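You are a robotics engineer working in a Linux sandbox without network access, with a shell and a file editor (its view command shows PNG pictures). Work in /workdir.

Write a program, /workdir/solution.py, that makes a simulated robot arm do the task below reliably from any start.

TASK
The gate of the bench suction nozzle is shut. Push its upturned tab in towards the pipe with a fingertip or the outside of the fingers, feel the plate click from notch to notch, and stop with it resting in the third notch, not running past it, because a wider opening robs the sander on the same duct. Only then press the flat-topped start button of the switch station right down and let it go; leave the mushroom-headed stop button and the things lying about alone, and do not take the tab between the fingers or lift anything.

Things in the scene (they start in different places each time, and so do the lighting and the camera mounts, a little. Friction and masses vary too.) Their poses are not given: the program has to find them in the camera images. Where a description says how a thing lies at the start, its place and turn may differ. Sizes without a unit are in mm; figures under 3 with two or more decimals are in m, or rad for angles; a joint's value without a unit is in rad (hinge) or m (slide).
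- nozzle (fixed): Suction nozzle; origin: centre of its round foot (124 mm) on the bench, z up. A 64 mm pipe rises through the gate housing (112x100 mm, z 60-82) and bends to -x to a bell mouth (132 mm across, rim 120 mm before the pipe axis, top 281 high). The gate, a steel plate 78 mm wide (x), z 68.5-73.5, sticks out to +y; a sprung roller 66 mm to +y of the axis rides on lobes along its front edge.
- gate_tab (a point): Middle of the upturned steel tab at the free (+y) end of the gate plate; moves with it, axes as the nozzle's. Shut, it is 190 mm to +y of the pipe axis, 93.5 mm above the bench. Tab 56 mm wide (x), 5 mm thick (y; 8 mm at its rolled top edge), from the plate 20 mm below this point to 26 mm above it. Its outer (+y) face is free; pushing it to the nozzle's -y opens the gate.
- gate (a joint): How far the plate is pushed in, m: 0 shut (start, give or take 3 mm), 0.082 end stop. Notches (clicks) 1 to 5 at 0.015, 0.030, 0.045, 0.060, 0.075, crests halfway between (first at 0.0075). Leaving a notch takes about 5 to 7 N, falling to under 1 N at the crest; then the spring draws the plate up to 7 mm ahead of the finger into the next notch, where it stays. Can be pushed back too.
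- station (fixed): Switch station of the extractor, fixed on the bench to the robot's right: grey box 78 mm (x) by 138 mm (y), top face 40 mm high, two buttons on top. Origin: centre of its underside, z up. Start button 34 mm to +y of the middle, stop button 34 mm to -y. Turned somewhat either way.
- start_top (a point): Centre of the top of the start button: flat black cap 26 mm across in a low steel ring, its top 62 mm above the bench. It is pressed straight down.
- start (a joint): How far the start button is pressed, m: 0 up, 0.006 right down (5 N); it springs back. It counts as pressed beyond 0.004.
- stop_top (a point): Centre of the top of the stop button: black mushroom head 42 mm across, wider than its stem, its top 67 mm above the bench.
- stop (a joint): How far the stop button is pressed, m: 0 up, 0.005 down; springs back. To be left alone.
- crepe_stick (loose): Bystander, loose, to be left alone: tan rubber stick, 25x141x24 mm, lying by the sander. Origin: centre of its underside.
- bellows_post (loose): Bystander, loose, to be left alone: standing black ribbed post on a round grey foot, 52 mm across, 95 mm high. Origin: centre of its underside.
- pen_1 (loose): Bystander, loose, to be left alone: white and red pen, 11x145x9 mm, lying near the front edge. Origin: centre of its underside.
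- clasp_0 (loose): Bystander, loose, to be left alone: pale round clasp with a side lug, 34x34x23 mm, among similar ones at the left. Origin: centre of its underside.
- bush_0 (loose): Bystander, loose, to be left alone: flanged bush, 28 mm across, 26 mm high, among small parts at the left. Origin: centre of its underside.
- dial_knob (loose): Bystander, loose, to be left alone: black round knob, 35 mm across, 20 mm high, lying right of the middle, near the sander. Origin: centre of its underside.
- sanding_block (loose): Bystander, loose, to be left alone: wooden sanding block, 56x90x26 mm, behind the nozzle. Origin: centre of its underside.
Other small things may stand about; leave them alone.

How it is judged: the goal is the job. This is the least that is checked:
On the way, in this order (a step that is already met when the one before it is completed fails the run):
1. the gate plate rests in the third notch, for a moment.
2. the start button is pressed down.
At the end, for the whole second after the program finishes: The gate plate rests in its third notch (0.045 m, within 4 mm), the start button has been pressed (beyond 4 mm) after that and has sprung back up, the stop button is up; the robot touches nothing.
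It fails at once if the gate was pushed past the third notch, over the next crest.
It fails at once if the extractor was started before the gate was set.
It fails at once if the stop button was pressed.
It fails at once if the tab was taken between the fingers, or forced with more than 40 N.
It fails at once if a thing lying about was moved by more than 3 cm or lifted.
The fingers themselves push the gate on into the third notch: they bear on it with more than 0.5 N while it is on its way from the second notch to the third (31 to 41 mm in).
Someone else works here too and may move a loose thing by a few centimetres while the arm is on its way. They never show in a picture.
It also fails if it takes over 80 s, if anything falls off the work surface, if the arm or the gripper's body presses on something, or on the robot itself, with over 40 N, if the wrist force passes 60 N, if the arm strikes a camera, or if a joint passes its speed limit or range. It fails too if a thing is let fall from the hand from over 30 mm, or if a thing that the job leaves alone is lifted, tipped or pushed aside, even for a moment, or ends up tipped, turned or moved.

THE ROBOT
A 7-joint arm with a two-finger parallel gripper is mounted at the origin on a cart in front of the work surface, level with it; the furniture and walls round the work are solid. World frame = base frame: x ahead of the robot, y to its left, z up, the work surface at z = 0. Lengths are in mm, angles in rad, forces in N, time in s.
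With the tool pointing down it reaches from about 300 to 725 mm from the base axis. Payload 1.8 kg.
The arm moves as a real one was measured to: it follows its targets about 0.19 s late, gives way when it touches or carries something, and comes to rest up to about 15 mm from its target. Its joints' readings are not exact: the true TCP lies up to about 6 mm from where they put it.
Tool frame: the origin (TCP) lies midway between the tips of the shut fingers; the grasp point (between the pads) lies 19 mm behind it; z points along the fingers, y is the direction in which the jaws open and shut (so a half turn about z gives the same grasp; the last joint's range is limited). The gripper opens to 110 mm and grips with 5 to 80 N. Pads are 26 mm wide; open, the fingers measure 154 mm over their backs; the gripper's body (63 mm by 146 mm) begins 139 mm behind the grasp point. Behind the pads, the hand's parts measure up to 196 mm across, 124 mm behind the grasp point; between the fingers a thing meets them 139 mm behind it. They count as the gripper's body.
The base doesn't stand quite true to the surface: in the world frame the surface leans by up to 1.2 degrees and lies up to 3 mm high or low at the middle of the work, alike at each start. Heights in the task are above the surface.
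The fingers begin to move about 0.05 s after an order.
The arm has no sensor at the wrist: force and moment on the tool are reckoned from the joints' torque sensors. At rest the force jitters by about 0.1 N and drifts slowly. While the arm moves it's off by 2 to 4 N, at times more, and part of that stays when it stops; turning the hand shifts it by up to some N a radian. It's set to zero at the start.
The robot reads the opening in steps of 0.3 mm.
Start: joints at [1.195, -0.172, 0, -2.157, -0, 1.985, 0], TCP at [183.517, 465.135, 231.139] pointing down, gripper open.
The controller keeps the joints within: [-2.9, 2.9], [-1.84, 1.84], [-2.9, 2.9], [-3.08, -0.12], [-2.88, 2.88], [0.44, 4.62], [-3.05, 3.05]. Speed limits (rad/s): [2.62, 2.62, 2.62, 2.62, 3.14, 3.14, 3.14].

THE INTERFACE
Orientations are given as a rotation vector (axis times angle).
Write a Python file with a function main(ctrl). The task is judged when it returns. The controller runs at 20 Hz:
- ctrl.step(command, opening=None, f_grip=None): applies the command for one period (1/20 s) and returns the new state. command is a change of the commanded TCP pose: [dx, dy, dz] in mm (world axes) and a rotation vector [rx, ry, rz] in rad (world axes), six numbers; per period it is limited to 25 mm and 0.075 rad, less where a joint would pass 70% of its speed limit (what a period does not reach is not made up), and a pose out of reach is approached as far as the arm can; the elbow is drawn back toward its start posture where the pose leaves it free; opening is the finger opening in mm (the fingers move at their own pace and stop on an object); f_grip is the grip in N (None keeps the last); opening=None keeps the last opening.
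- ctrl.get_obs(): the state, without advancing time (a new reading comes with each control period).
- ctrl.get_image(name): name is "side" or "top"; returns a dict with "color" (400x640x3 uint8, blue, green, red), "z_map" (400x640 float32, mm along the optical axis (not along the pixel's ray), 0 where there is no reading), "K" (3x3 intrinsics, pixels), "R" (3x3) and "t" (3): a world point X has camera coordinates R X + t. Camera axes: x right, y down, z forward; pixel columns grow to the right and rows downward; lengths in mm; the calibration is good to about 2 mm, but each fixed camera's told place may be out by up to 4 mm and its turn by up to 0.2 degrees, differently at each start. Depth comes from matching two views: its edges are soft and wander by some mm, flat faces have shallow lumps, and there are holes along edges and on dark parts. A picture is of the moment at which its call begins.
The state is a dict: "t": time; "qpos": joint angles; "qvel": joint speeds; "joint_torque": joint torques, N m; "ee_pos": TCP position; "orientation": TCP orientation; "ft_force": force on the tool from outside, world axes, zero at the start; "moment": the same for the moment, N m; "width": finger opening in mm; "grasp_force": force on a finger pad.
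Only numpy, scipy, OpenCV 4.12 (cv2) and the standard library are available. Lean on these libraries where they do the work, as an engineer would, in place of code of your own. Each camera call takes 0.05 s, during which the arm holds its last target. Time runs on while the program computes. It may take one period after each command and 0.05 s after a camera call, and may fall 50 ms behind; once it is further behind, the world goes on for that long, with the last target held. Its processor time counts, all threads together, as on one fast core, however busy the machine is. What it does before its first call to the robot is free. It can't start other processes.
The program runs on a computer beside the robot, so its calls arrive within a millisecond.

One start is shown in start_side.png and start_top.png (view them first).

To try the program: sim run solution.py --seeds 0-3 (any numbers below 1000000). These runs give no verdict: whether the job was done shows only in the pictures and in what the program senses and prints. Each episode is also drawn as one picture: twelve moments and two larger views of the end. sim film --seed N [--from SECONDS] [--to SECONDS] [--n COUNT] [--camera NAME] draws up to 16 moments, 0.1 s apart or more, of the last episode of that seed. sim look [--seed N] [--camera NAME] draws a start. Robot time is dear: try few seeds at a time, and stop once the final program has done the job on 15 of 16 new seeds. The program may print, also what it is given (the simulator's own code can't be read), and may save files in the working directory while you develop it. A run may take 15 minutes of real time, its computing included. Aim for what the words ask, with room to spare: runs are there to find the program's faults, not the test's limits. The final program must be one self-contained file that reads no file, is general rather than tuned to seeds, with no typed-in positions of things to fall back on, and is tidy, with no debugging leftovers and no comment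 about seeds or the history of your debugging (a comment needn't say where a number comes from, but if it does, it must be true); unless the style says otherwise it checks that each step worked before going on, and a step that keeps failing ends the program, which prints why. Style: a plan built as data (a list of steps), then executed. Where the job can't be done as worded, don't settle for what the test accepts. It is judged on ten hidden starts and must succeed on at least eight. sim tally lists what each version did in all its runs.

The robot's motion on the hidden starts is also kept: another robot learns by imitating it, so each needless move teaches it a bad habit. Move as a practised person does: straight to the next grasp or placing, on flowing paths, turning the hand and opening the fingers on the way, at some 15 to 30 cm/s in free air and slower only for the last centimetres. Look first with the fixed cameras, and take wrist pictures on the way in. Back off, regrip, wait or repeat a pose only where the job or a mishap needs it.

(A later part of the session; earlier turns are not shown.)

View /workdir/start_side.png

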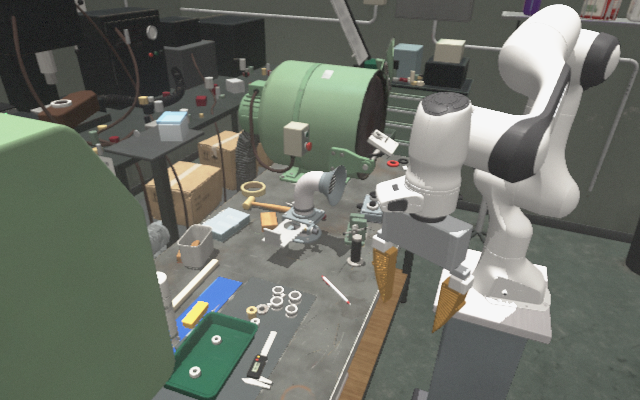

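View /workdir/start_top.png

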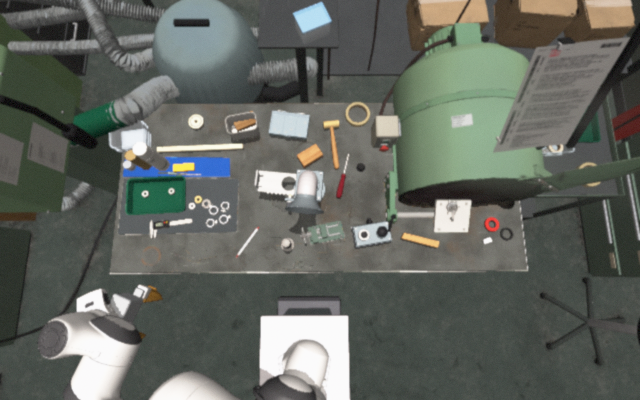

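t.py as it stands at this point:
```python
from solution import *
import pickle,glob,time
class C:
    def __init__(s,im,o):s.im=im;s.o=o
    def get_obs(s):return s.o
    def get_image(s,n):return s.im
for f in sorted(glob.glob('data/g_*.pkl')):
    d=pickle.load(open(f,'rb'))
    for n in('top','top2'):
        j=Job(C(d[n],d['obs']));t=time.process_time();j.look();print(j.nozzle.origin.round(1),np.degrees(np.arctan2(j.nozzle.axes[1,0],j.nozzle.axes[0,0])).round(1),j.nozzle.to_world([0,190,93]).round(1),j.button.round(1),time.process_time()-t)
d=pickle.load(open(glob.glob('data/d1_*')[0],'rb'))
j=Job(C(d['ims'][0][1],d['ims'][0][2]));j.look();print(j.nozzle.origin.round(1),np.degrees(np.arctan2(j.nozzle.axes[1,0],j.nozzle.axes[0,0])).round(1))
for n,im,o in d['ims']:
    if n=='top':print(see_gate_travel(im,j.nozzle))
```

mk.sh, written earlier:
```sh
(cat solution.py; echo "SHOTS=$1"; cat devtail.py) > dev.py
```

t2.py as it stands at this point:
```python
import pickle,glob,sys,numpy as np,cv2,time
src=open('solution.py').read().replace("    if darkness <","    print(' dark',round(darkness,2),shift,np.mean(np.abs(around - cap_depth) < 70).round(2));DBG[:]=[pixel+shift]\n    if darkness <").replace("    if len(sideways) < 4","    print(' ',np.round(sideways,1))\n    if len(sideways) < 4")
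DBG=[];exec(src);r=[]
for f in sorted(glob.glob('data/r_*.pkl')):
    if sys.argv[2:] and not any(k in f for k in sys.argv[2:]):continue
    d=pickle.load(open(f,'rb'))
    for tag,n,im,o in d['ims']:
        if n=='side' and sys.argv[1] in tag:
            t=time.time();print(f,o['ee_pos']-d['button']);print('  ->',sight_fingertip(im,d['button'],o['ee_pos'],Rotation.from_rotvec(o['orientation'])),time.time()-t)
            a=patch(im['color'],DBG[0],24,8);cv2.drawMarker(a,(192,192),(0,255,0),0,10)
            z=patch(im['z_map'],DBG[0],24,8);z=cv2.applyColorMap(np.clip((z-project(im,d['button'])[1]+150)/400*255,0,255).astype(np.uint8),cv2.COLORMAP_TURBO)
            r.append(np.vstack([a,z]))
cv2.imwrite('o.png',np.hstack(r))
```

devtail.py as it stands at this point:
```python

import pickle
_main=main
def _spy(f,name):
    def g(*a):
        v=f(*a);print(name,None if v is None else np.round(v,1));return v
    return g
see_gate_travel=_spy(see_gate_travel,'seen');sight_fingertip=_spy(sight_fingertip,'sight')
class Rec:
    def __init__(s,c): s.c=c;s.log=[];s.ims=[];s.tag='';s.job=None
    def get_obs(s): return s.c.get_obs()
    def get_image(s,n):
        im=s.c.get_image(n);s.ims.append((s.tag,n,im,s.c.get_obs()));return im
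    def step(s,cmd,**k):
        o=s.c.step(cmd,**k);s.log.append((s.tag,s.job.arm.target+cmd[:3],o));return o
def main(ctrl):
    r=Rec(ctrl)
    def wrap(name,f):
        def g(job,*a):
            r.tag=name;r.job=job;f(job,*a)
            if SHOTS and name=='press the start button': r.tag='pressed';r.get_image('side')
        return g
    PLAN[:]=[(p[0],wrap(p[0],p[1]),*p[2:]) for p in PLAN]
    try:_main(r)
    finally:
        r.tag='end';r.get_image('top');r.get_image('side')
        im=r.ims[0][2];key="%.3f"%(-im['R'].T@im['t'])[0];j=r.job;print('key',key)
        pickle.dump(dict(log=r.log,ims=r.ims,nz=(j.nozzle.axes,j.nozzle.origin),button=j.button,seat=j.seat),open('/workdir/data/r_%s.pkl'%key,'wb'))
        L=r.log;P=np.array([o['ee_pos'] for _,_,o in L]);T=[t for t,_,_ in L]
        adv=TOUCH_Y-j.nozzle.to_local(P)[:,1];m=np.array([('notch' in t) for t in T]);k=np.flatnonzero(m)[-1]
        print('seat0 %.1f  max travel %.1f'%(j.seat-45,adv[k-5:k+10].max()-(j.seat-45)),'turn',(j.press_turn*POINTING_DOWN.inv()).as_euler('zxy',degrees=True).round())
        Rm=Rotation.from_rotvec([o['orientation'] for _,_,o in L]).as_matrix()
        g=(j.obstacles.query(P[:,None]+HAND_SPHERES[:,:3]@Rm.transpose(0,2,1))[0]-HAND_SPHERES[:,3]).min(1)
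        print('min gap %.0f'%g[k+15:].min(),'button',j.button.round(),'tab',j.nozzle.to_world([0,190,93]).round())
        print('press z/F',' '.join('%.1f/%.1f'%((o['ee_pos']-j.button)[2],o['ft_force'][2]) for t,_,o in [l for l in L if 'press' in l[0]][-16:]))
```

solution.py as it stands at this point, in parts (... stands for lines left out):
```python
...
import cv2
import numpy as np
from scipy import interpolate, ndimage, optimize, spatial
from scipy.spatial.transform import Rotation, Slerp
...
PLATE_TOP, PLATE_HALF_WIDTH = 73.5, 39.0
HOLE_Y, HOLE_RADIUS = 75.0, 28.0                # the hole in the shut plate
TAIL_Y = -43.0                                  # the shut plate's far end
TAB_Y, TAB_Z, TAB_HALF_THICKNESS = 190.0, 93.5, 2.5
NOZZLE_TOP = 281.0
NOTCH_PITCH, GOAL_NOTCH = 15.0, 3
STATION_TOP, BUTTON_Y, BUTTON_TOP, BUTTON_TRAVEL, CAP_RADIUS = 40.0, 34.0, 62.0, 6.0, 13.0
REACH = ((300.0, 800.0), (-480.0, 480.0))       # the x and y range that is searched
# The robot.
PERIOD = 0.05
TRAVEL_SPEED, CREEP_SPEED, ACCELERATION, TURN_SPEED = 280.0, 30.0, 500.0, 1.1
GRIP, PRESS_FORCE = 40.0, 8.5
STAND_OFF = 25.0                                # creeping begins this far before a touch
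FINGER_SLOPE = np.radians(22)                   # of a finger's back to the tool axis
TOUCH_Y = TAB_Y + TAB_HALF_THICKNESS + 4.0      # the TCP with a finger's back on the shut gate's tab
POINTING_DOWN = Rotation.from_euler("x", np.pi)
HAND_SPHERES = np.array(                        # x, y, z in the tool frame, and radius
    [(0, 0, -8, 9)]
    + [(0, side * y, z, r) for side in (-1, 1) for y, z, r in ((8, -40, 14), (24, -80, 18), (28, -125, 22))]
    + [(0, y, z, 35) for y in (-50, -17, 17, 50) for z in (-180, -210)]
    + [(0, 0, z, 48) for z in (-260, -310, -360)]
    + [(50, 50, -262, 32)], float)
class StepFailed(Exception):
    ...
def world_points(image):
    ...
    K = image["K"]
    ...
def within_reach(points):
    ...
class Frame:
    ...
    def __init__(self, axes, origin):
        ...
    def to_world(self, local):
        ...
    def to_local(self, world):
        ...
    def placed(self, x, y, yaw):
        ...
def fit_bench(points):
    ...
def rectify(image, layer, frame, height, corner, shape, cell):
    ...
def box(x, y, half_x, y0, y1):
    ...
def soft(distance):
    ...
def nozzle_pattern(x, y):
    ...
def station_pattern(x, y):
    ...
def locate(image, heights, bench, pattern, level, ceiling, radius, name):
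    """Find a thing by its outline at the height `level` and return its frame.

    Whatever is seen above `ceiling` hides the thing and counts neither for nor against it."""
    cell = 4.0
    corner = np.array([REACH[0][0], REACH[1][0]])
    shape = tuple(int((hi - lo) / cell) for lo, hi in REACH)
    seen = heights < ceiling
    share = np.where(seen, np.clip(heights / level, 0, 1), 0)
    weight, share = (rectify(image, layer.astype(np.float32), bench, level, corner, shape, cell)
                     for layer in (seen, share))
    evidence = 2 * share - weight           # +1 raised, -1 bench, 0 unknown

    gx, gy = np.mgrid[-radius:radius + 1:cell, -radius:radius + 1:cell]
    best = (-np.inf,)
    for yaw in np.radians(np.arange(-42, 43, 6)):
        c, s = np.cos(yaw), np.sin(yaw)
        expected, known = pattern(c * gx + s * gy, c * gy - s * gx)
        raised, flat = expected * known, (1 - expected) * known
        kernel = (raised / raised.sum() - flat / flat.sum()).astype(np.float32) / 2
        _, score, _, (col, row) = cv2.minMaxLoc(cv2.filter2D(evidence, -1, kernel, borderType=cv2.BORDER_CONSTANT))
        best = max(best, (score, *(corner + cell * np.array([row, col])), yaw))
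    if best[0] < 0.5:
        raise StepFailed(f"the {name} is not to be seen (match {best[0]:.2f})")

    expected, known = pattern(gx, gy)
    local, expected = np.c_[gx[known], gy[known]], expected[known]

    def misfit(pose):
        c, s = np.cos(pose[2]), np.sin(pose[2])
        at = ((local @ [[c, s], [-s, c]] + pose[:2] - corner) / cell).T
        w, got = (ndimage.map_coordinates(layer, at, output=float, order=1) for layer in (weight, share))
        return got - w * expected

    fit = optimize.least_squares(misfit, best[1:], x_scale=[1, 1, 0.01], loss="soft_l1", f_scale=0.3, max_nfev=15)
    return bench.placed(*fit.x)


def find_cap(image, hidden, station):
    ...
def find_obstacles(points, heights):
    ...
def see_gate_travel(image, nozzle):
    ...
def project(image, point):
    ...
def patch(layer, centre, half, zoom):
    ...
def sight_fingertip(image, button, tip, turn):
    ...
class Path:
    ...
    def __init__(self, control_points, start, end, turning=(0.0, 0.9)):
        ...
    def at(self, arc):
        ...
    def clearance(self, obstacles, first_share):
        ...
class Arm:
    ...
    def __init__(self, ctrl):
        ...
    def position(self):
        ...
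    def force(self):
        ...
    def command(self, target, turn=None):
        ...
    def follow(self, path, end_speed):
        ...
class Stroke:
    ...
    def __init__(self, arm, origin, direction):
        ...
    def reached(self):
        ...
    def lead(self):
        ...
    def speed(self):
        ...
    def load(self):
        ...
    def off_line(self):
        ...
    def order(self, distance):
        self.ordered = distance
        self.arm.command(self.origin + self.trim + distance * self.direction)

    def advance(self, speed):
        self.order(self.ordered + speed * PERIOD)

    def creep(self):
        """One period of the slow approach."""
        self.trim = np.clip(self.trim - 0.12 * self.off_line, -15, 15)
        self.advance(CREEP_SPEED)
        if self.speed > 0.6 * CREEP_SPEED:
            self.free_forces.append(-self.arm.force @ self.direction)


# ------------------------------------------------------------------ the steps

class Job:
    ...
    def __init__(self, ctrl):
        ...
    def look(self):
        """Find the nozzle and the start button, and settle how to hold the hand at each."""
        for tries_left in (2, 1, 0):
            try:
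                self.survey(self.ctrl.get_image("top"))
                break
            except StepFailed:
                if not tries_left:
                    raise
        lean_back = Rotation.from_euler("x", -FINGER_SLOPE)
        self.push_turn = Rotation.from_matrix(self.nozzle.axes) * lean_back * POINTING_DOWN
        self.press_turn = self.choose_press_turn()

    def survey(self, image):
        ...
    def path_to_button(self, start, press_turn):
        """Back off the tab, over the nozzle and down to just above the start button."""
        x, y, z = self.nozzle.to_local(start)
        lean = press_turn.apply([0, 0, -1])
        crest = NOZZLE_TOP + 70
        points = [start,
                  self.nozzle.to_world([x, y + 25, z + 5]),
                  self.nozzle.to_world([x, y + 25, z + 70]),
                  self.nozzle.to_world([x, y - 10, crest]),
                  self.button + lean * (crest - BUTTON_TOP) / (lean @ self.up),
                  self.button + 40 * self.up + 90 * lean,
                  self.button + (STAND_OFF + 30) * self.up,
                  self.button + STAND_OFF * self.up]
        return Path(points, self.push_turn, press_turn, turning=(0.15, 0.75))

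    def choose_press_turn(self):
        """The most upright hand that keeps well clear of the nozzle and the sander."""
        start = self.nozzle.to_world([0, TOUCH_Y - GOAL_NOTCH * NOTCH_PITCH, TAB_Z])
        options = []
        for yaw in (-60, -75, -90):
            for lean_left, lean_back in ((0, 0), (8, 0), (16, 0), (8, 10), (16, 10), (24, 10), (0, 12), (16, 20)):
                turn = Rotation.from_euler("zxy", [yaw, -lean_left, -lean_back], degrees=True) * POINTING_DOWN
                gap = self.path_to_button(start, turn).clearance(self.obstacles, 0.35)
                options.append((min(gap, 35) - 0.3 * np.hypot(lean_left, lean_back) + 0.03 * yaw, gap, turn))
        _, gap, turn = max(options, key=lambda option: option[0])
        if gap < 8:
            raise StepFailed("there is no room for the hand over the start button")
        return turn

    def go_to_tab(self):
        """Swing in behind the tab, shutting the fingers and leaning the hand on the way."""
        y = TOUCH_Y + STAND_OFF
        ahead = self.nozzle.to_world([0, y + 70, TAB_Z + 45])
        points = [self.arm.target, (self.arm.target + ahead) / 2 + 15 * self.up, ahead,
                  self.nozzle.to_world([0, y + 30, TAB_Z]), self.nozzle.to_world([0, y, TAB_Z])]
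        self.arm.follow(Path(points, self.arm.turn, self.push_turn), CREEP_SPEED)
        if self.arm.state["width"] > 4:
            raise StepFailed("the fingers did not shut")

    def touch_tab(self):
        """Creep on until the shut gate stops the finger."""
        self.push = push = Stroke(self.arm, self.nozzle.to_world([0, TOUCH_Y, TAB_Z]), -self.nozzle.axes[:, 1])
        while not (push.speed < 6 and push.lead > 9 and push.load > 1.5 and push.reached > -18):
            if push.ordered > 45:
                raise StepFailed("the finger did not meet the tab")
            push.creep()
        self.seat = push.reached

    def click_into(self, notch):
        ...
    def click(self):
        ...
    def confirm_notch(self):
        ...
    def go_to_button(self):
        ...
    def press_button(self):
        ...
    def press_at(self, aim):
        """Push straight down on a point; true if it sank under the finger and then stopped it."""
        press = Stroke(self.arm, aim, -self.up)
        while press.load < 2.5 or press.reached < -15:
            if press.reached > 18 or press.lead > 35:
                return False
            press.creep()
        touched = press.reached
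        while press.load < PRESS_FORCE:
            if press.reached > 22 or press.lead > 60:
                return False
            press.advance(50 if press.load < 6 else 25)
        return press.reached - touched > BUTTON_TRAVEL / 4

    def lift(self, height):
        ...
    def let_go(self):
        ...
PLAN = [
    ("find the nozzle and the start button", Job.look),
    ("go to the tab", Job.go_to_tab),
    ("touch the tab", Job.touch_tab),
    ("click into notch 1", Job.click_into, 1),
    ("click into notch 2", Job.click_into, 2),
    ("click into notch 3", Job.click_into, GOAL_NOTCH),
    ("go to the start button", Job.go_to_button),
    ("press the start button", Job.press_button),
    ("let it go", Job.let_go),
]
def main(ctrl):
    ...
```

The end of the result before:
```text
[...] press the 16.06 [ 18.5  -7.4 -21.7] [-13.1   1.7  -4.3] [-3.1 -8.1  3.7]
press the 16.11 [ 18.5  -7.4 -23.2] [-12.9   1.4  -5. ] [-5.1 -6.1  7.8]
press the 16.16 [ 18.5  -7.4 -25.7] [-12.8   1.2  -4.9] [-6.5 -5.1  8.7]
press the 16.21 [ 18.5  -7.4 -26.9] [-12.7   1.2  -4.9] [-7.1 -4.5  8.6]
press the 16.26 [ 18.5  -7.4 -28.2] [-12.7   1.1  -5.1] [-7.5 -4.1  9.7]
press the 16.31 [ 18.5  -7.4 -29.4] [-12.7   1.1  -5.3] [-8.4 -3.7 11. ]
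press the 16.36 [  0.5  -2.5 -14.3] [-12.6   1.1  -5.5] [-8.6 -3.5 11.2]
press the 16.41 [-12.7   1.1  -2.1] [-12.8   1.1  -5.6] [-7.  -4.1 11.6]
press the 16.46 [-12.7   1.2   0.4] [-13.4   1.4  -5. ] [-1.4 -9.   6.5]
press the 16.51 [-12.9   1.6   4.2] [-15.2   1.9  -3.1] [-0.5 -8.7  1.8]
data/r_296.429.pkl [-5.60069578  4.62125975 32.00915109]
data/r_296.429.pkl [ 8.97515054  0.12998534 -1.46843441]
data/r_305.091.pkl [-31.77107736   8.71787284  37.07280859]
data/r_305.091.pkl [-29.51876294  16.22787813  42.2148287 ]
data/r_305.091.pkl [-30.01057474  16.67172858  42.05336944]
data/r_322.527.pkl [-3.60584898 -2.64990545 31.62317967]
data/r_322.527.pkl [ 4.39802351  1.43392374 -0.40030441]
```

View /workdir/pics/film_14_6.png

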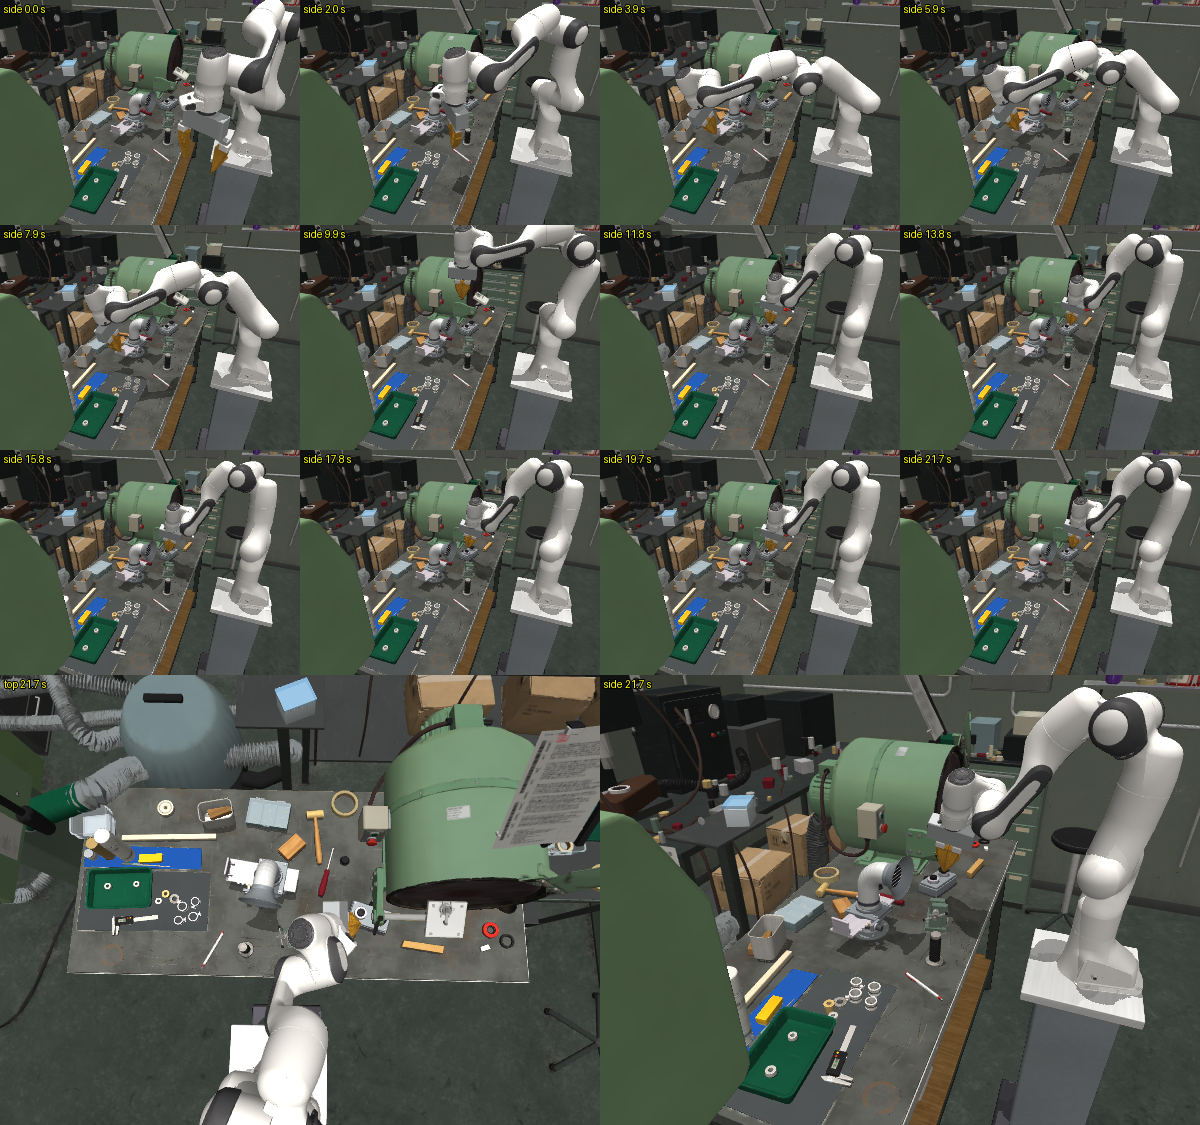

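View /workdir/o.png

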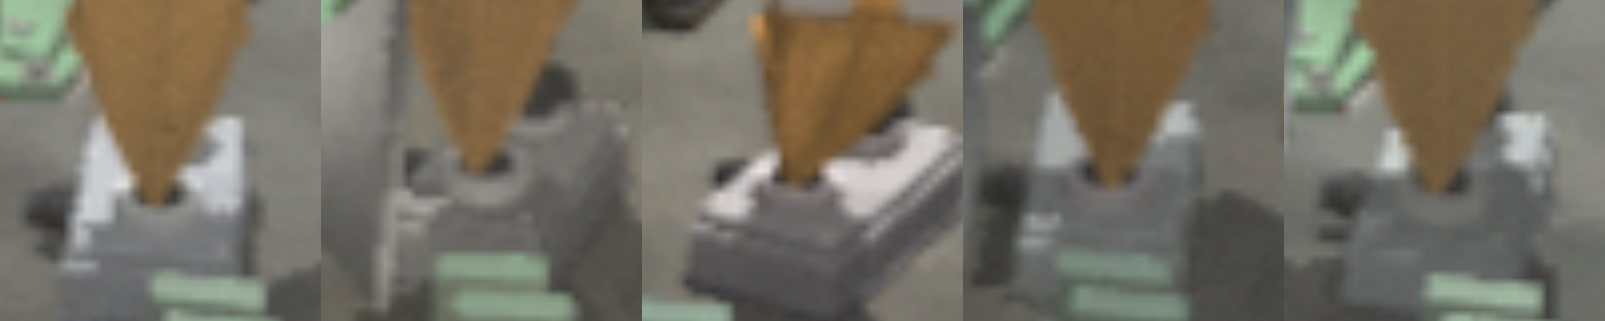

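```bash
cd /workdir; cat > t3.py <<'E'
import pickle,glob,sys,numpy as np
from solution import *
np.set_printoptions(suppress=True,linewidth=200,precision=1)
for f in sorted(glob.glob('data/r_*')):
    d=pickle.load(open(f,'rb'));L=d['log'];T=np.array([l[1] for l in L]);P=np.array([l[2]['ee_pos'] for l in L]);Q=np.array([l[2]['qpos'] for l in L])
    e=T[:-4]*.8+T[1:-3]*.2-P[4:];free=np.array(['go to' in l[0] for l in L[4:]])
    print(f,'max lagged err',np.linalg.norm(e[free],axis=1).max().round(1),'q4max',Q[:,3].max().round(2),'q6',Q[:,5].min().round(2),Q[:,5].max().round(2))
    if len(sys.argv)>1 and sys.argv[1] in f:
        for i in range(4,len(L)-90,3):print(L[i][0][-8:],T[i],e[i-4],np.array2string(Q[i],precision=2))
E
python3 t3.py 305.091
```

```text
data/r_292.749.pkl max lagged err 21.3 q4max -1.42 q6 1.61 2.37
data/r_295.307.pkl max lagged err 18.8 q4max -1.57 q6 1.57 2.37
data/r_296.429.pkl max lagged err 22.8 q4max -1.23 q6 1.57 3.1
data/r_305.091.pkl max lagged err 101.4 q4max -0.7 q6 1.39 2.72
 the tab [202.1 460.4 230. ] [-0.   0.2 -0.2] [ 1.19 -0.17 -0.   -2.16  0.    1.99 -0.  ]
 the tab [227.2 453.4 227.1] [ 2.3  0.8 -1.4] [ 1.19 -0.17 -0.02 -2.16  0.    1.99 -0.01]
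 the tab [263.1 443.3 222.8] [ 4.   3.9 -2.1] [ 1.16 -0.17 -0.04 -2.16 -0.    1.99 -0.03]
 the tab [302.4 432.2 217.7] [ 4.3  7.2 -2.4] [ 1.13 -0.15 -0.07 -2.14 -0.02  1.99 -0.03]
 the tab [341.6 421.1 212.3] [ 3.8  7.5 -2.8] [ 1.09 -0.11 -0.09 -2.11 -0.04  1.99 -0.02]
 the tab [380.8 409.9 206.4] [ 1.8  5.5 -2.4] [ 1.05 -0.05 -0.12 -2.05 -0.06  1.98  0.04]
 the tab [419.9 398.7 200.1] [ 2.8  4.8 -1.7] [ 1.02  0.03 -0.14 -1.97 -0.08  1.96  0.13]
 the tab [458.8 387.3 193.1] [ 4.8  5.  -1.9] [ 0.99  0.12 -0.16 -1.88 -0.1   1.92  0.23]
 the tab [497.6 375.7 185.4] [ 6.3  5.5 -2.6] [ 0.97  0.22 -0.19 -1.76 -0.11  1.87  0.34]
 the tab [536.  363.8 176.7] [ 7.   6.7 -3.4] [ 0.93  0.33 -0.21 -1.62 -0.11  1.81  0.44]
 the tab [573.8 351.2 166.6] [ 6.1  9.7 -4.7] [ 0.89  0.45 -0.23 -1.46 -0.11  1.74  0.52]
 the tab [610.7 337.5 154.5] [ 9.2 17.  -3.4] [ 0.84  0.59 -0.25 -1.28 -0.11  1.64  0.59]
 the tab [644.3 321.8 139.6] [29.9 34.1 16.6] [ 0.78  0.75 -0.26 -1.11 -0.09  1.54  0.63]
 the tab [667.7 304.8 123.7] [61.2 51.5 48.1] [ 0.72  0.92 -0.26 -0.95 -0.07  1.44  0.64]
 the tab [678.2 286.6 109.8] [54.4 44.1 56.7] [ 0.68  1.05 -0.27 -0.78 -0.06  1.43  0.64]
 the tab [679.  270.2 102.4] [27.8 11.7 14.1] [ 0.66  1.05 -0.27 -0.7  -0.06  1.47  0.63]
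 the tab [677.5 259.6 100.5] [ 18.   -8.1 -13.1] [ 0.66  1.   -0.28 -0.75 -0.06  1.52  0.63]
 the tab [676.8 255.5 100.3] [ 16.2 -11.7 -13.2] [ 0.66  0.95 -0.28 -0.83 -0.07  1.56  0.63]
 the tab [682.5 250.   96.2] [17.8 -7.6 -7.4] [ 0.66  0.93 -0.28 -0.89 -0.07  1.59  0.62]
 the tab [688.4 244.4  93.9] [21.9 -5.7 -7.3] [ 0.65  0.92 -0.27 -0.91 -0.08  1.6   0.62]
 the tab [689.5 239.   92.6] [25.4 -5.5 -8.8] [ 0.64  0.92 -0.27 -0.92 -0.08  1.6   0.61]
 the tab [688.7 233.7  91.6] [24.2 -5.2 -8.9] [ 0.63  0.92 -0.26 -0.92 -0.09  1.61  0.61]
 the tab [688.  228.8  91.2] [21.1 -5.3 -7.1] [ 0.62  0.91 -0.25 -0.94 -0.1   1.63  0.61]
 the tab [687.2 224.   91.9] [20.3 -5.9 -6.1] [ 0.61  0.9  -0.25 -0.96 -0.11  1.64  0.61]
 the tab [686.5 219.2  92.8] [19.8 -9.  -6. ] [ 0.61  0.88 -0.24 -0.99 -0.11  1.66  0.61]
 the tab [685.7 214.5  93.5] [ 19.1 -13.8  -5.5] [ 0.61  0.87 -0.23 -1.01 -0.11  1.67  0.61]
 notch 1 [684.9 209.8  93.5] [ 18.3 -18.5  -4.7] [ 0.6   0.85 -0.23 -1.04 -0.12  1.69  0.61]
 notch 1 [684.3 206.6  93.4] [ 17.7 -22.3  -4.9] [ 0.6   0.84 -0.22 -1.06 -0.12  1.7   0.61]
 notch 1 [684.9 210.1  93.5] [ 17.7 -22.2  -5.7] [ 0.59  0.83 -0.22 -1.08 -0.13  1.71  0.61]
 notch 1 [684.9 210.1  93.5] [ 17.5 -15.3  -6.2] [ 0.59  0.82 -0.22 -1.09 -0.14  1.71  0.6 ]
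 notch 2 [683.7 202.7  93.4] [18.1 -9.1 -5.9] [ 0.58  0.82 -0.21 -1.1  -0.14  1.71  0.6 ]
 notch 2 [682.6 196.7  93.3] [ 18.5 -14.1  -6.1] [ 0.58  0.81 -0.21 -1.11 -0.15  1.72  0.6 ]
 notch 2 [682.1 193.4  93.3] [ 17.2 -21.2  -6.2] [ 0.58  0.8  -0.2  -1.13 -0.15  1.73  0.6 ]
 notch 2 [681.5 190.2  93.2] [ 16.7 -24.5  -6.3] [ 0.57  0.79 -0.2  -1.14 -0.15  1.74  0.6 ]
 notch 2 [681.  186.9  93.2] [ 16.5 -25.7  -6.4] [ 0.57  0.78 -0.19 -1.16 -0.15  1.75  0.6 ]
 notch 2 [682.4 195.3  93.3] [ 16.7 -19.1  -6.2] [ 0.56  0.77 -0.19 -1.17 -0.16  1.75  0.6 ]
 notch 3 [681.1 187.9  93.2] [17.7 -9.3 -5.9] [ 0.56  0.77 -0.19 -1.18 -0.17  1.75  0.6 ]
 notch 3 [680.1 181.9  93.1] [ 17.6 -14.   -6.1] [ 0.56  0.77 -0.19 -1.18 -0.17  1.75  0.6 ]
 notch 3 [679.5 178.6  93.1] [ 16.3 -21.3  -6.3] [ 0.56  0.76 -0.18 -1.2  -0.17  1.77  0.6 ]
 notch 3 [679.  175.4  93.1] [ 15.7 -24.5  -6.3] [ 0.55  0.75 -0.18 -1.21 -0.17  1.78  0.6 ]
 notch 3 [678.4 172.1  93. ] [ 15.3 -26.6  -6.4] [ 0.55  0.74 -0.18 -1.22 -0.17  1.79  0.6 ]
 notch 3 [680.2 182.5  93.1] [ 16.1 -20.8  -6.2] [ 0.54  0.73 -0.18 -1.24 -0.18  1.79  0.6 ]
t button [681.1 187.9  93.5] [17.8 -8.4 -5.6] [ 0.54  0.73 -0.18 -1.24 -0.18  1.79  0.6 ]
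t button [682.8 197.6  98.6] [19.9 -8.  -5. ] [ 0.54  0.73 -0.17 -1.24 -0.19  1.79  0.6 ]
t button [684.5 206.9 118.6] [23.7 -6.7 -6.5] [ 0.54  0.73 -0.16 -1.23 -0.19  1.77  0.6 ]
t button [684.7 207.5 152.2] [27.1 -4.1 -8.3] [ 0.55  0.74 -0.16 -1.17 -0.19  1.71  0.6 ]
t button [684.  203.2 189.3] [27.4 -5.9 -7.9] [ 0.55  0.74 -0.15 -1.1  -0.19  1.64  0.59]
t button [682.3 196.2 225.9] [26.5 -8.9 -6.8] [ 0.55  0.74 -0.16 -1.01 -0.19  1.55  0.58]
t button [677.5 184.4 260.9] [25.7 -9.3 -7.2] [ 0.54  0.73 -0.16 -0.92 -0.19  1.46  0.55]
t button [668.3 166.  291.9] [21.7 -9.  -6.4] [ 0.53  0.72 -0.17 -0.86 -0.19  1.41  0.55]
t button [654.2 141.1 315.8] [12.9 -9.7 -6.4] [ 0.53  0.66 -0.19 -0.87 -0.2   1.39  0.58]
t button [636.7 112.2 331.5] [ 9.  -9.1 -9.8] [ 0.53  0.57 -0.21 -0.95 -0.21  1.4   0.65]
t button [617.6  81.5 340.8] [  3.6  -8.5 -15.2] [ 0.53  0.45 -0.22 -1.1  -0.24  1.44  0.75]
t button [598.2  50.1 345.9] [ -1.2  -7.1 -22.8] [ 0.53  0.31 -0.24 -1.26 -0.27  1.51  0.89]
t button [578.8  18.2 347.5] [  1.3  -4.9 -25. ] [ 0.53  0.17 -0.25 -1.44 -0.31  1.57  1.03]
t button [559.9 -14.  346.1] [  6.6  -3.6 -20. ] [ 0.52  0.04 -0.26 -1.61 -0.36  1.63  1.19]
t button [541.8 -46.4 341.6] [ 10.1  -2.6 -15.4] [ 0.5  -0.07 -0.26 -1.77 -0.41  1.69  1.35]
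t button [525.3 -78.8 333.5] [ 12.5  -1.2 -13. ] [ 0.46 -0.18 -0.25 -1.9  -0.45  1.74  1.48]
t button [ 511.6 -111.   320.6] [ 14.5  -0.7 -11.6] [ 0.4  -0.27 -0.25 -2.03 -0.49  1.8   1.59]
t button [ 502.4 -141.7  301.5] [ 16.   -1.  -10.5] [ 0.34 -0.34 -0.24 -2.14 -0.53  1.86  1.68]
t button [ 498.9 -169.2  276.6] [17.5 -1.8 -9.8] [ 0.27 -0.39 -0.24 -2.24 -0.56  1.94  1.73]
t button [ 500.5 -192.6  247.6] [19.3 -3.4 -9.2] [ 0.21 -0.41 -0.25 -2.32 -0.58  2.03  1.75]
t button [ 505.7 -212.5  216.4] [22.2 -5.  -9.5] [ 0.15 -0.4  -0.27 -2.39 -0.61  2.14  1.75]
t button [ 512.5 -230.5  184.5] [ 25.3  -6.8 -11.1] [ 0.11 -0.37 -0.29 -2.44 -0.64  2.24  1.75]
t button [ 519.  -247.1  153.7] [ 26.8  -8.6 -12.5] [ 0.06 -0.31 -0.3  -2.47 -0.66  2.35  1.75]
t button [ 523.5 -258.7  128.2] [ 27.6  -9.9 -13.5] [ 0.02 -0.23 -0.31 -2.48 -0.68  2.45  1.76]
t button [ 526.  -265.   108.5] [ 28.5 -10.  -12. ] [-0.02 -0.15 -0.31 -2.48 -0.71  2.53  1.77]
t button [ 526.8 -267.2   95.1] [30.3 -9.4 -9.7] [-0.05 -0.09 -0.31 -2.48 -0.73  2.59  1.79]
t button [ 527.  -267.5   88.4] [31.5 -8.8 -8.4] [-0.07 -0.05 -0.3  -2.48 -0.75  2.63  1.82]
t button [ 535.8 -269.3   84.6] [31.7 -9.4 -6.5] [-0.09 -0.02 -0.28 -2.48 -0.77  2.65  1.84]
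t button [ 546.8 -272.2   80.1] [32.1 -9.6 -9.7] [-0.1  -0.01 -0.27 -2.46 -0.77  2.65  1.84]
t button [ 546.8 -274.4   75.6] [ 34.7  -9.2 -13.9] [-0.11  0.02 -0.26 -2.44 -0.77  2.66  1.84]
t button [ 546.8 -275.3   71. ] [ 31.6  -9.  -13.1] [-0.13  0.05 -0.25 -2.42 -0.77  2.67  1.84]
t button [ 546.8 -275.6   66.5] [ 31.4  -9.  -10.8] [-0.14  0.06 -0.24 -2.41 -0.77  2.68  1.85]
t button [ 546.8 -275.3   62. ] [ 31.7  -8.7 -10.1] [-0.15  0.08 -0.23 -2.41 -0.78  2.69  1.86]
t button [ 546.8 -275.    57.5] [ 31.8  -8.7 -10.5] [-0.15  0.09 -0.23 -2.41 -0.79  2.69  1.87]
t button [ 546.8 -274.7   53. ] [ 31.7  -8.7 -11. ] [-0.16  0.09 -0.22 -2.41 -0.8   2.7   1.89]
t button [ 546.8 -274.5   48.5] [ 31.8  -8.7 -11.2] [-0.17  0.1  -0.22 -2.41 -0.82  2.71  1.9 ]
t button [ 546.8 -274.3   44. ] [ 31.9  -8.5 -11.3] [-0.17  0.11 -0.21 -2.41 -0.83  2.72  1.91]
t button [ 546.8 -274.2   38.5] [ 32.2  -8.  -13. ] [-0.18  0.12 -0.21 -2.41 -0.84  2.72  1.93]
t button [ 546.8 -274.1   31. ] [ 32.1  -7.8 -17.3] [-0.18  0.12 -0.21 -2.41 -0.86  2.72  1.94]
t button [ 514.8 -266.5   60.8] [ 31.9  -7.7 -24.2] [-0.18  0.12 -0.21 -2.41 -0.87  2.72  1.96]
t button [ 514.2 -265.1   71.9] [ 17.6  -3.9 -12.9] [-0.18  0.1  -0.21 -2.43 -0.88  2.72  1.96]
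t button [ 512.3 -260.3   86.5] [12.8 -2.6 -3.4] [-0.2   0.05 -0.2  -2.47 -0.87  2.72  1.95]
t button [ 511.  -257.    94.1] [12.7 -2.  -3. ] [-0.2   0.   -0.18 -2.48 -0.85  2.7   1.93]
t button [ 510.6 -255.9   96.5] [11.7 -3.  -6.5] [-0.21 -0.03 -0.17 -2.49 -0.83  2.68  1.91]
t button [ 510.5 -255.8   96.8] [12.2 -4.5 -8.4] [-0.21 -0.05 -0.15 -2.5  -0.82  2.67  1.9 ]
t button [ 519.6 -259.5   93.8] [14.1 -4.7 -7.5] [-0.22 -0.06 -0.14 -2.51 -0.82  2.67  1.9 ]
t button [ 531.9 -264.9   89.2] [20.1 -6.1 -9.1] [-0.23 -0.06 -0.14 -2.51 -0.81  2.67  1.89]
t button [ 543.9 -269.9   84.6] [ 27.5  -8.2 -13.1] [-0.24 -0.04 -0.13 -2.49 -0.81  2.67  1.89]
t button [ 545.5 -273.3   80.1] [ 30.3  -8.1 -15.1] [-0.25 -0.   -0.12 -2.45 -0.81  2.67  1.89]
t button [ 545.5 -274.8   75.6] [ 29.9  -7.4 -13.5] [-0.25  0.03 -0.12 -2.43 -0.81  2.67  1.89]
t button [ 545.5 -274.9   71. ] [ 30.5  -6.9 -11.2] [-0.26  0.05 -0.12 -2.42 -0.81  2.67  1.89]
t button [ 545.5 -274.3   66.5] [ 31.3  -7.2 -10.6] [-0.26  0.06 -0.12 -2.42 -0.81  2.67  1.89]
t button [ 545.5 -273.9   62. ] [ 31.5  -7.9 -10.8] [-0.26  0.07 -0.12 -2.42 -0.81  2.68  1.89]
t button [ 545.5 -273.9   57.5] [ 31.6  -8.2 -11.2] [-0.26  0.08 -0.12 -2.42 -0.81  2.69  1.89]
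t button [ 545.5 -274.1   53. ] [ 31.7  -8.3 -11.4] [-0.26  0.09 -0.12 -2.42 -0.82  2.69  1.9 ]
data/r_322.527.pkl max lagged err 21.4 q4max -1.35 q6 1.53 2.38
data/r_322.566.pkl max lagged err 18.7 q4max -1.53 q6 1.61 2.36
```

```bash
cd /workdir; python3 - <<'E'
s=open('solution.py').read()
def rep(a,b):
    global s
    assert s.count(a)==1,a
    s=s.replace(a,b)
rep('''        lean_back = Rotation.from_euler("x", -FINGER_SLOPE)
        self.push_turn = Rotation.from_matrix(self.nozzle.axes) * lean_back * POINTING_DOWN
''','''        self.push_turn = self.choose_push_turn()
''')
rep('''    def choose_press_turn(self):''','''    def choose_push_turn(self):
        """One finger's back flat on the tab; for a far tab the hand also points outward, to spare the arm's reach."""
        start = self.nozzle.to_world([0, TOUCH_Y + STAND_OFF, TAB_Z])
        for outward in np.radians(np.arange(0, 31, 3)):
            lean = Rotation.from_euler("xy", [-FINGER_SLOPE, -outward])
            turn = Rotation.from_matrix(self.nozzle.axes) * lean * POINTING_DOWN
            if np.linalg.norm((start + turn.apply([0, 0, -WRIST_LENGTH]))[:2]) < EASY_WRIST_REACH:
                break
        return turn

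    def choose_press_turn(self):''')
rep('''POINTING_DOWN = ''','''WRIST_LENGTH, EASY_WRIST_REACH = 340.0, 680.0   # TCP to wrist; wrist to base axis with the elbow well bent
POINTING_DOWN = ''')
rep("[x, y - 10, crest]","[x - 30, y - 10, crest]")
rep("self.nozzle.to_world([0, y + 70, TAB_Z + 45])","self.nozzle.to_world([-40, y + 60, TAB_Z + 45])")
rep("self.nozzle.to_world([0, y + 30, TAB_Z])","self.nozzle.to_world([0, y + 25, TAB_Z + 3])")
rep('''    def creep(self):
        """One period of the slow approach."""
        self.trim = np.clip(self.trim - 0.12 * self.off_line, -15, 15)
        self.advance(CREEP_SPEED)
''','''    def creep(self, tolerance):
        """One period of the slow approach; the last bit waits until the fingertip is on the line."""
        self.trim = self.trim - 0.12 * self.off_line
        waiting = self.reached > -18 and np.linalg.norm(self.off_line) > tolerance
        if np.linalg.norm(self.trim) > 60:
            raise StepFailed("the fingertip cannot be brought into line")
        self.advance(0 if waiting else CREEP_SPEED)
''')
rep("push.creep()","push.creep(tolerance=12)")
rep("press.creep()","press.creep(tolerance=6)")
rep('''    evidence = 2 * share - weight           # +1 raised, -1 bench, 0 unknown

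    gx, gy = np.mgrid[-radius:radius + 1:cell, -radius:radius + 1:cell]
''','''    evidence = cv2.pyrDown(2 * share - weight)      # +1 raised, -1 bench, 0 unknown

    gx, gy = np.mgrid[-radius:radius + 1:2 * cell, -radius:radius + 1:2 * cell]
''')
rep("corner + cell * np.array([row, col])","corner + 2 * cell * np.array([row, col])")
rep('''    expected, known = pattern(gx, gy)
''','''    gx, gy = np.mgrid[-radius:radius + 1:cell, -radius:radius + 1:cell]
    expected, known = pattern(gx, gy)
''')
rep("400, 220,","400, 224,");rep("85, 100,","85, 96,")
rep("best[0] < 0.5","best[0] < 0.4")
open('solution.py','w').write(s)
E
cat > t.py <<'E'
import pickle,glob,time
src=open('solution.py').read().replace("    if best[0] <","    print(name[:3],round(best[0],2),end=' ')\n    if best[0] <").replace("    if peak <","    print('cap',round(peak,2),row+window-half,col+window-half,end=' ')\n    if peak <");exec(src)
class C:
    def __init__(s,im,o):s.im=im;s.o=o
    def get_obs(s):return s.o
    def get_image(s,n):return s.im
for f in sorted(glob.glob('data/r_*.pkl')+glob.glob('old/r_*')):
    d=pickle.load(open(f,'rb'));_,_,im,o=d['ims'][0]
    j=Job(C(im,o));t=time.process_time();j.look();nz=Frame(*d['nz'])
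    print((j.nozzle.to_world([0,190,93])-nz.to_world([0,190,93])).round(1),(j.button-d['button']).round(1),np.degrees(np.arctan2(j.nozzle.axes[1,0],j.nozzle.axes[0,0])).round(1),j.push_turn.apply([0,0,1]).round(2),round(time.process_time()-t,2))
E
OMP_NUM_THREADS=1 python3 t.py
sed -i "s/        print('press z/        Tg=np.array([l[1] for l in L]);e=Tg[:-4]*.8+Tg[1:-3]*.2-P[4:];fr=np.array(['go to' in t for t in T[4:]]);print('lagerr %.0f q4max %.2f'%(np.linalg.norm(e[fr],axis=1).max(),max(o['qpos'][3] for _,_,o in L)))\n&/" devtail.py
mv data/r_* old/; sh mk.sh 1; sim run dev.py --seeds 6; sim run dev.py --seeds 10-12
```

```text
noz 0.78 swi 0.64 cap 0.56 0 -2 [ 0. -0. -0.] [-0.8 -0.5 -0. ] 10.8 [ 0.12 -0.35 -0.93] 0.42
noz 0.77 swi 0.62 cap 0.51 1 0 [-0. -0. -0.] [0. 0. 0.] 9.6 [ 0.06 -0.36 -0.93] 0.46
noz 0.79 swi 0.68 cap 0.5 1 -1 [-0.  0.  0.] [-0.  0.  0.] -3.3 [ 0.17 -0.37 -0.91] 0.37
noz 0.8 swi 0.52 cap 0.54 2 -1 [0. 0. 0.] [0. 0. 0.] -9.8 [ 0.39 -0.44 -0.81] 0.4
noz 0.78 swi 0.62 cap 0.57 1 -1 [0. 0. 0.] [-0.  -0.1 -0. ] 6.5 [ 0.18 -0.34 -0.92] 0.4
noz 0.8 swi 0.58 cap 0.53 2 -1 [-0. -0. -0.] [-0.  0.  0.] 13.1 [ 0.09 -0.35 -0.93] 0.27
noz 0.78 swi 0.61 cap 0.58 1 0 [-0. -0. -0.] [0. 0. 0.] -9.8 [ 0.17 -0.4  -0.9 ] 0.26
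noz 0.81 swi 0.67 cap 0.59 -1 -1 [0. 0. 0.] [ 0. -0. -0.] -10.2 [ 0.07 -0.38 -0.92] 0.57
noz 0.8 swi 0.69 cap 0.48 1 -2 [-0.  0.  0.] [ 0. -0. -0.] 7.6 [ 0.05 -0.36 -0.93] 0.46
seed 6: ran (14.57 s, 0.23 s of it while the program computed)
  peaks (forces smoothed over 0.04 s; joint_speed as a share of its limit): {'wrist_N': 11.48, 'joint_speed': 0.36}
  printed:
    seen 32.5
    seen 47.5
    sight [-5.7 -1.6  0. ]
    The gate rests in its third notch and the extractor is started.
    key 305.091
    seat0 -4.3  max travel 44.0 turn [-90. -24. -10.]
    min gap 31 button [ 527. -267.   63.] tab [671. 224.  99.]
    lagerr 20 q4max -1.63
    press z/F 15.9/2.9 14.2/3.0 12.4/3.2 10.7/2.6 9.0/2.1 7.3/1.9 5.8/4.0 4.6/5.1 3.7/5.6 3.0/5.7 2.5/5.6 1.9/6.1 1.1/6.4 0.1/7.2 -1.2/8.0 -2.3/13.7
seed 6 drawn, picture: /workdir/pics/film_15_6.png
1 run
seed 10: ran (14.37 s, 0.12 s of it while the program computed)
  peaks (forces smoothed over 0.04 s; joint_speed as a share of its limit): {'wrist_N': 15.12, 'joint_speed': 0.3}
  printed:
    seen 27.0
    seen 42.5
    sight [-1.2 -0.3  0. ]
    The gate rests in its third notch and the extractor is started.
    key 308.901
    seat0 -3.0  max travel 43.8 turn [-75. -24. -10.]
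    min gap 35 button [ 473. -267.   63.] tab [661. 162. 100.]
    lagerr 18 q4max -1.66
    press z/F 14.2/0.5 12.5/-0.5 10.9/0.5 9.3/0.1 7.7/-0.4 6.1/0.1 4.7/1.9 3.8/2.6 2.9/2.8 2.2/3.7 1.5/3.8 0.8/4.0 0.1/4.3 -0.9/4.7 -2.2/7.1 -3.1/12.1
seed 11: ran (14.57 s, 0.17 s of it while the program computed)
  peaks (forces smoothed over 0.04 s; joint_speed as a share of its limit): {'wrist_N': 14.28, 'joint_speed': 0.23}
  printed:
    seen 31.5
    seen 46.0
    sight [-6.7 -1.7  0. ]
    The gate rests in its third notch and the extractor is started.
    key 298.326
    seat0 -0.3  max travel 45.0 turn [-90.  -8.   0.]
    min gap 33 button [ 477. -244.   63.] tab [584. 201. 100.]
    lagerr 18 q4max -1.65
    press z/F 13.3/0.5 11.6/-0.1 9.9/0.0 8.3/0.2 6.8/-0.1 5.3/-0.1 3.8/-0.1 2.3/1.0 1.0/2.3 -0.1/3.6 -0.8/3.8 -1.5/4.0 -2.2/4.9 -3.0/5.5 -4.1/6.0 -5.4/11.2
seed 12: ran (14.35 s, 0.25 s of it while the program computed)
  peaks (forces smoothed over 0.04 s; joint_speed as a share of its limit): {'wrist_N': 13.78, 'joint_speed': 0.31}
  printed:
    seen 32.0
    seen 46.5
    sight [-3.7 -1.   0. ]
    The gate rests in its third notch and the extractor is started.
    key 302.082
    seat0 -1.2  max travel 44.8 turn [-75.  -8.   0.]
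    min gap 37 button [ 518. -227.   62.] tab [636. 245.  99.]
    lagerr 20 q4max -1.63
    press z/F 14.1/0.1 12.4/-0.7 10.8/-0.9 9.2/-0.8 7.7/0.1 6.2/0.3 4.8/0.9 3.3/2.2 2.2/3.4 1.3/4.1 0.7/4.7 -0.0/4.3 -0.8/5.1 -1.9/6.3 -3.2/8.3 -4.1/15.2
seed 10 drawn, picture: /workdir/pics/film_18_10.png
seed 11 drawn, picture: /workdir/pics/film_18_11.png
seed 12 drawn, picture: /workdir/pics/film_18_12.png
3 run
```

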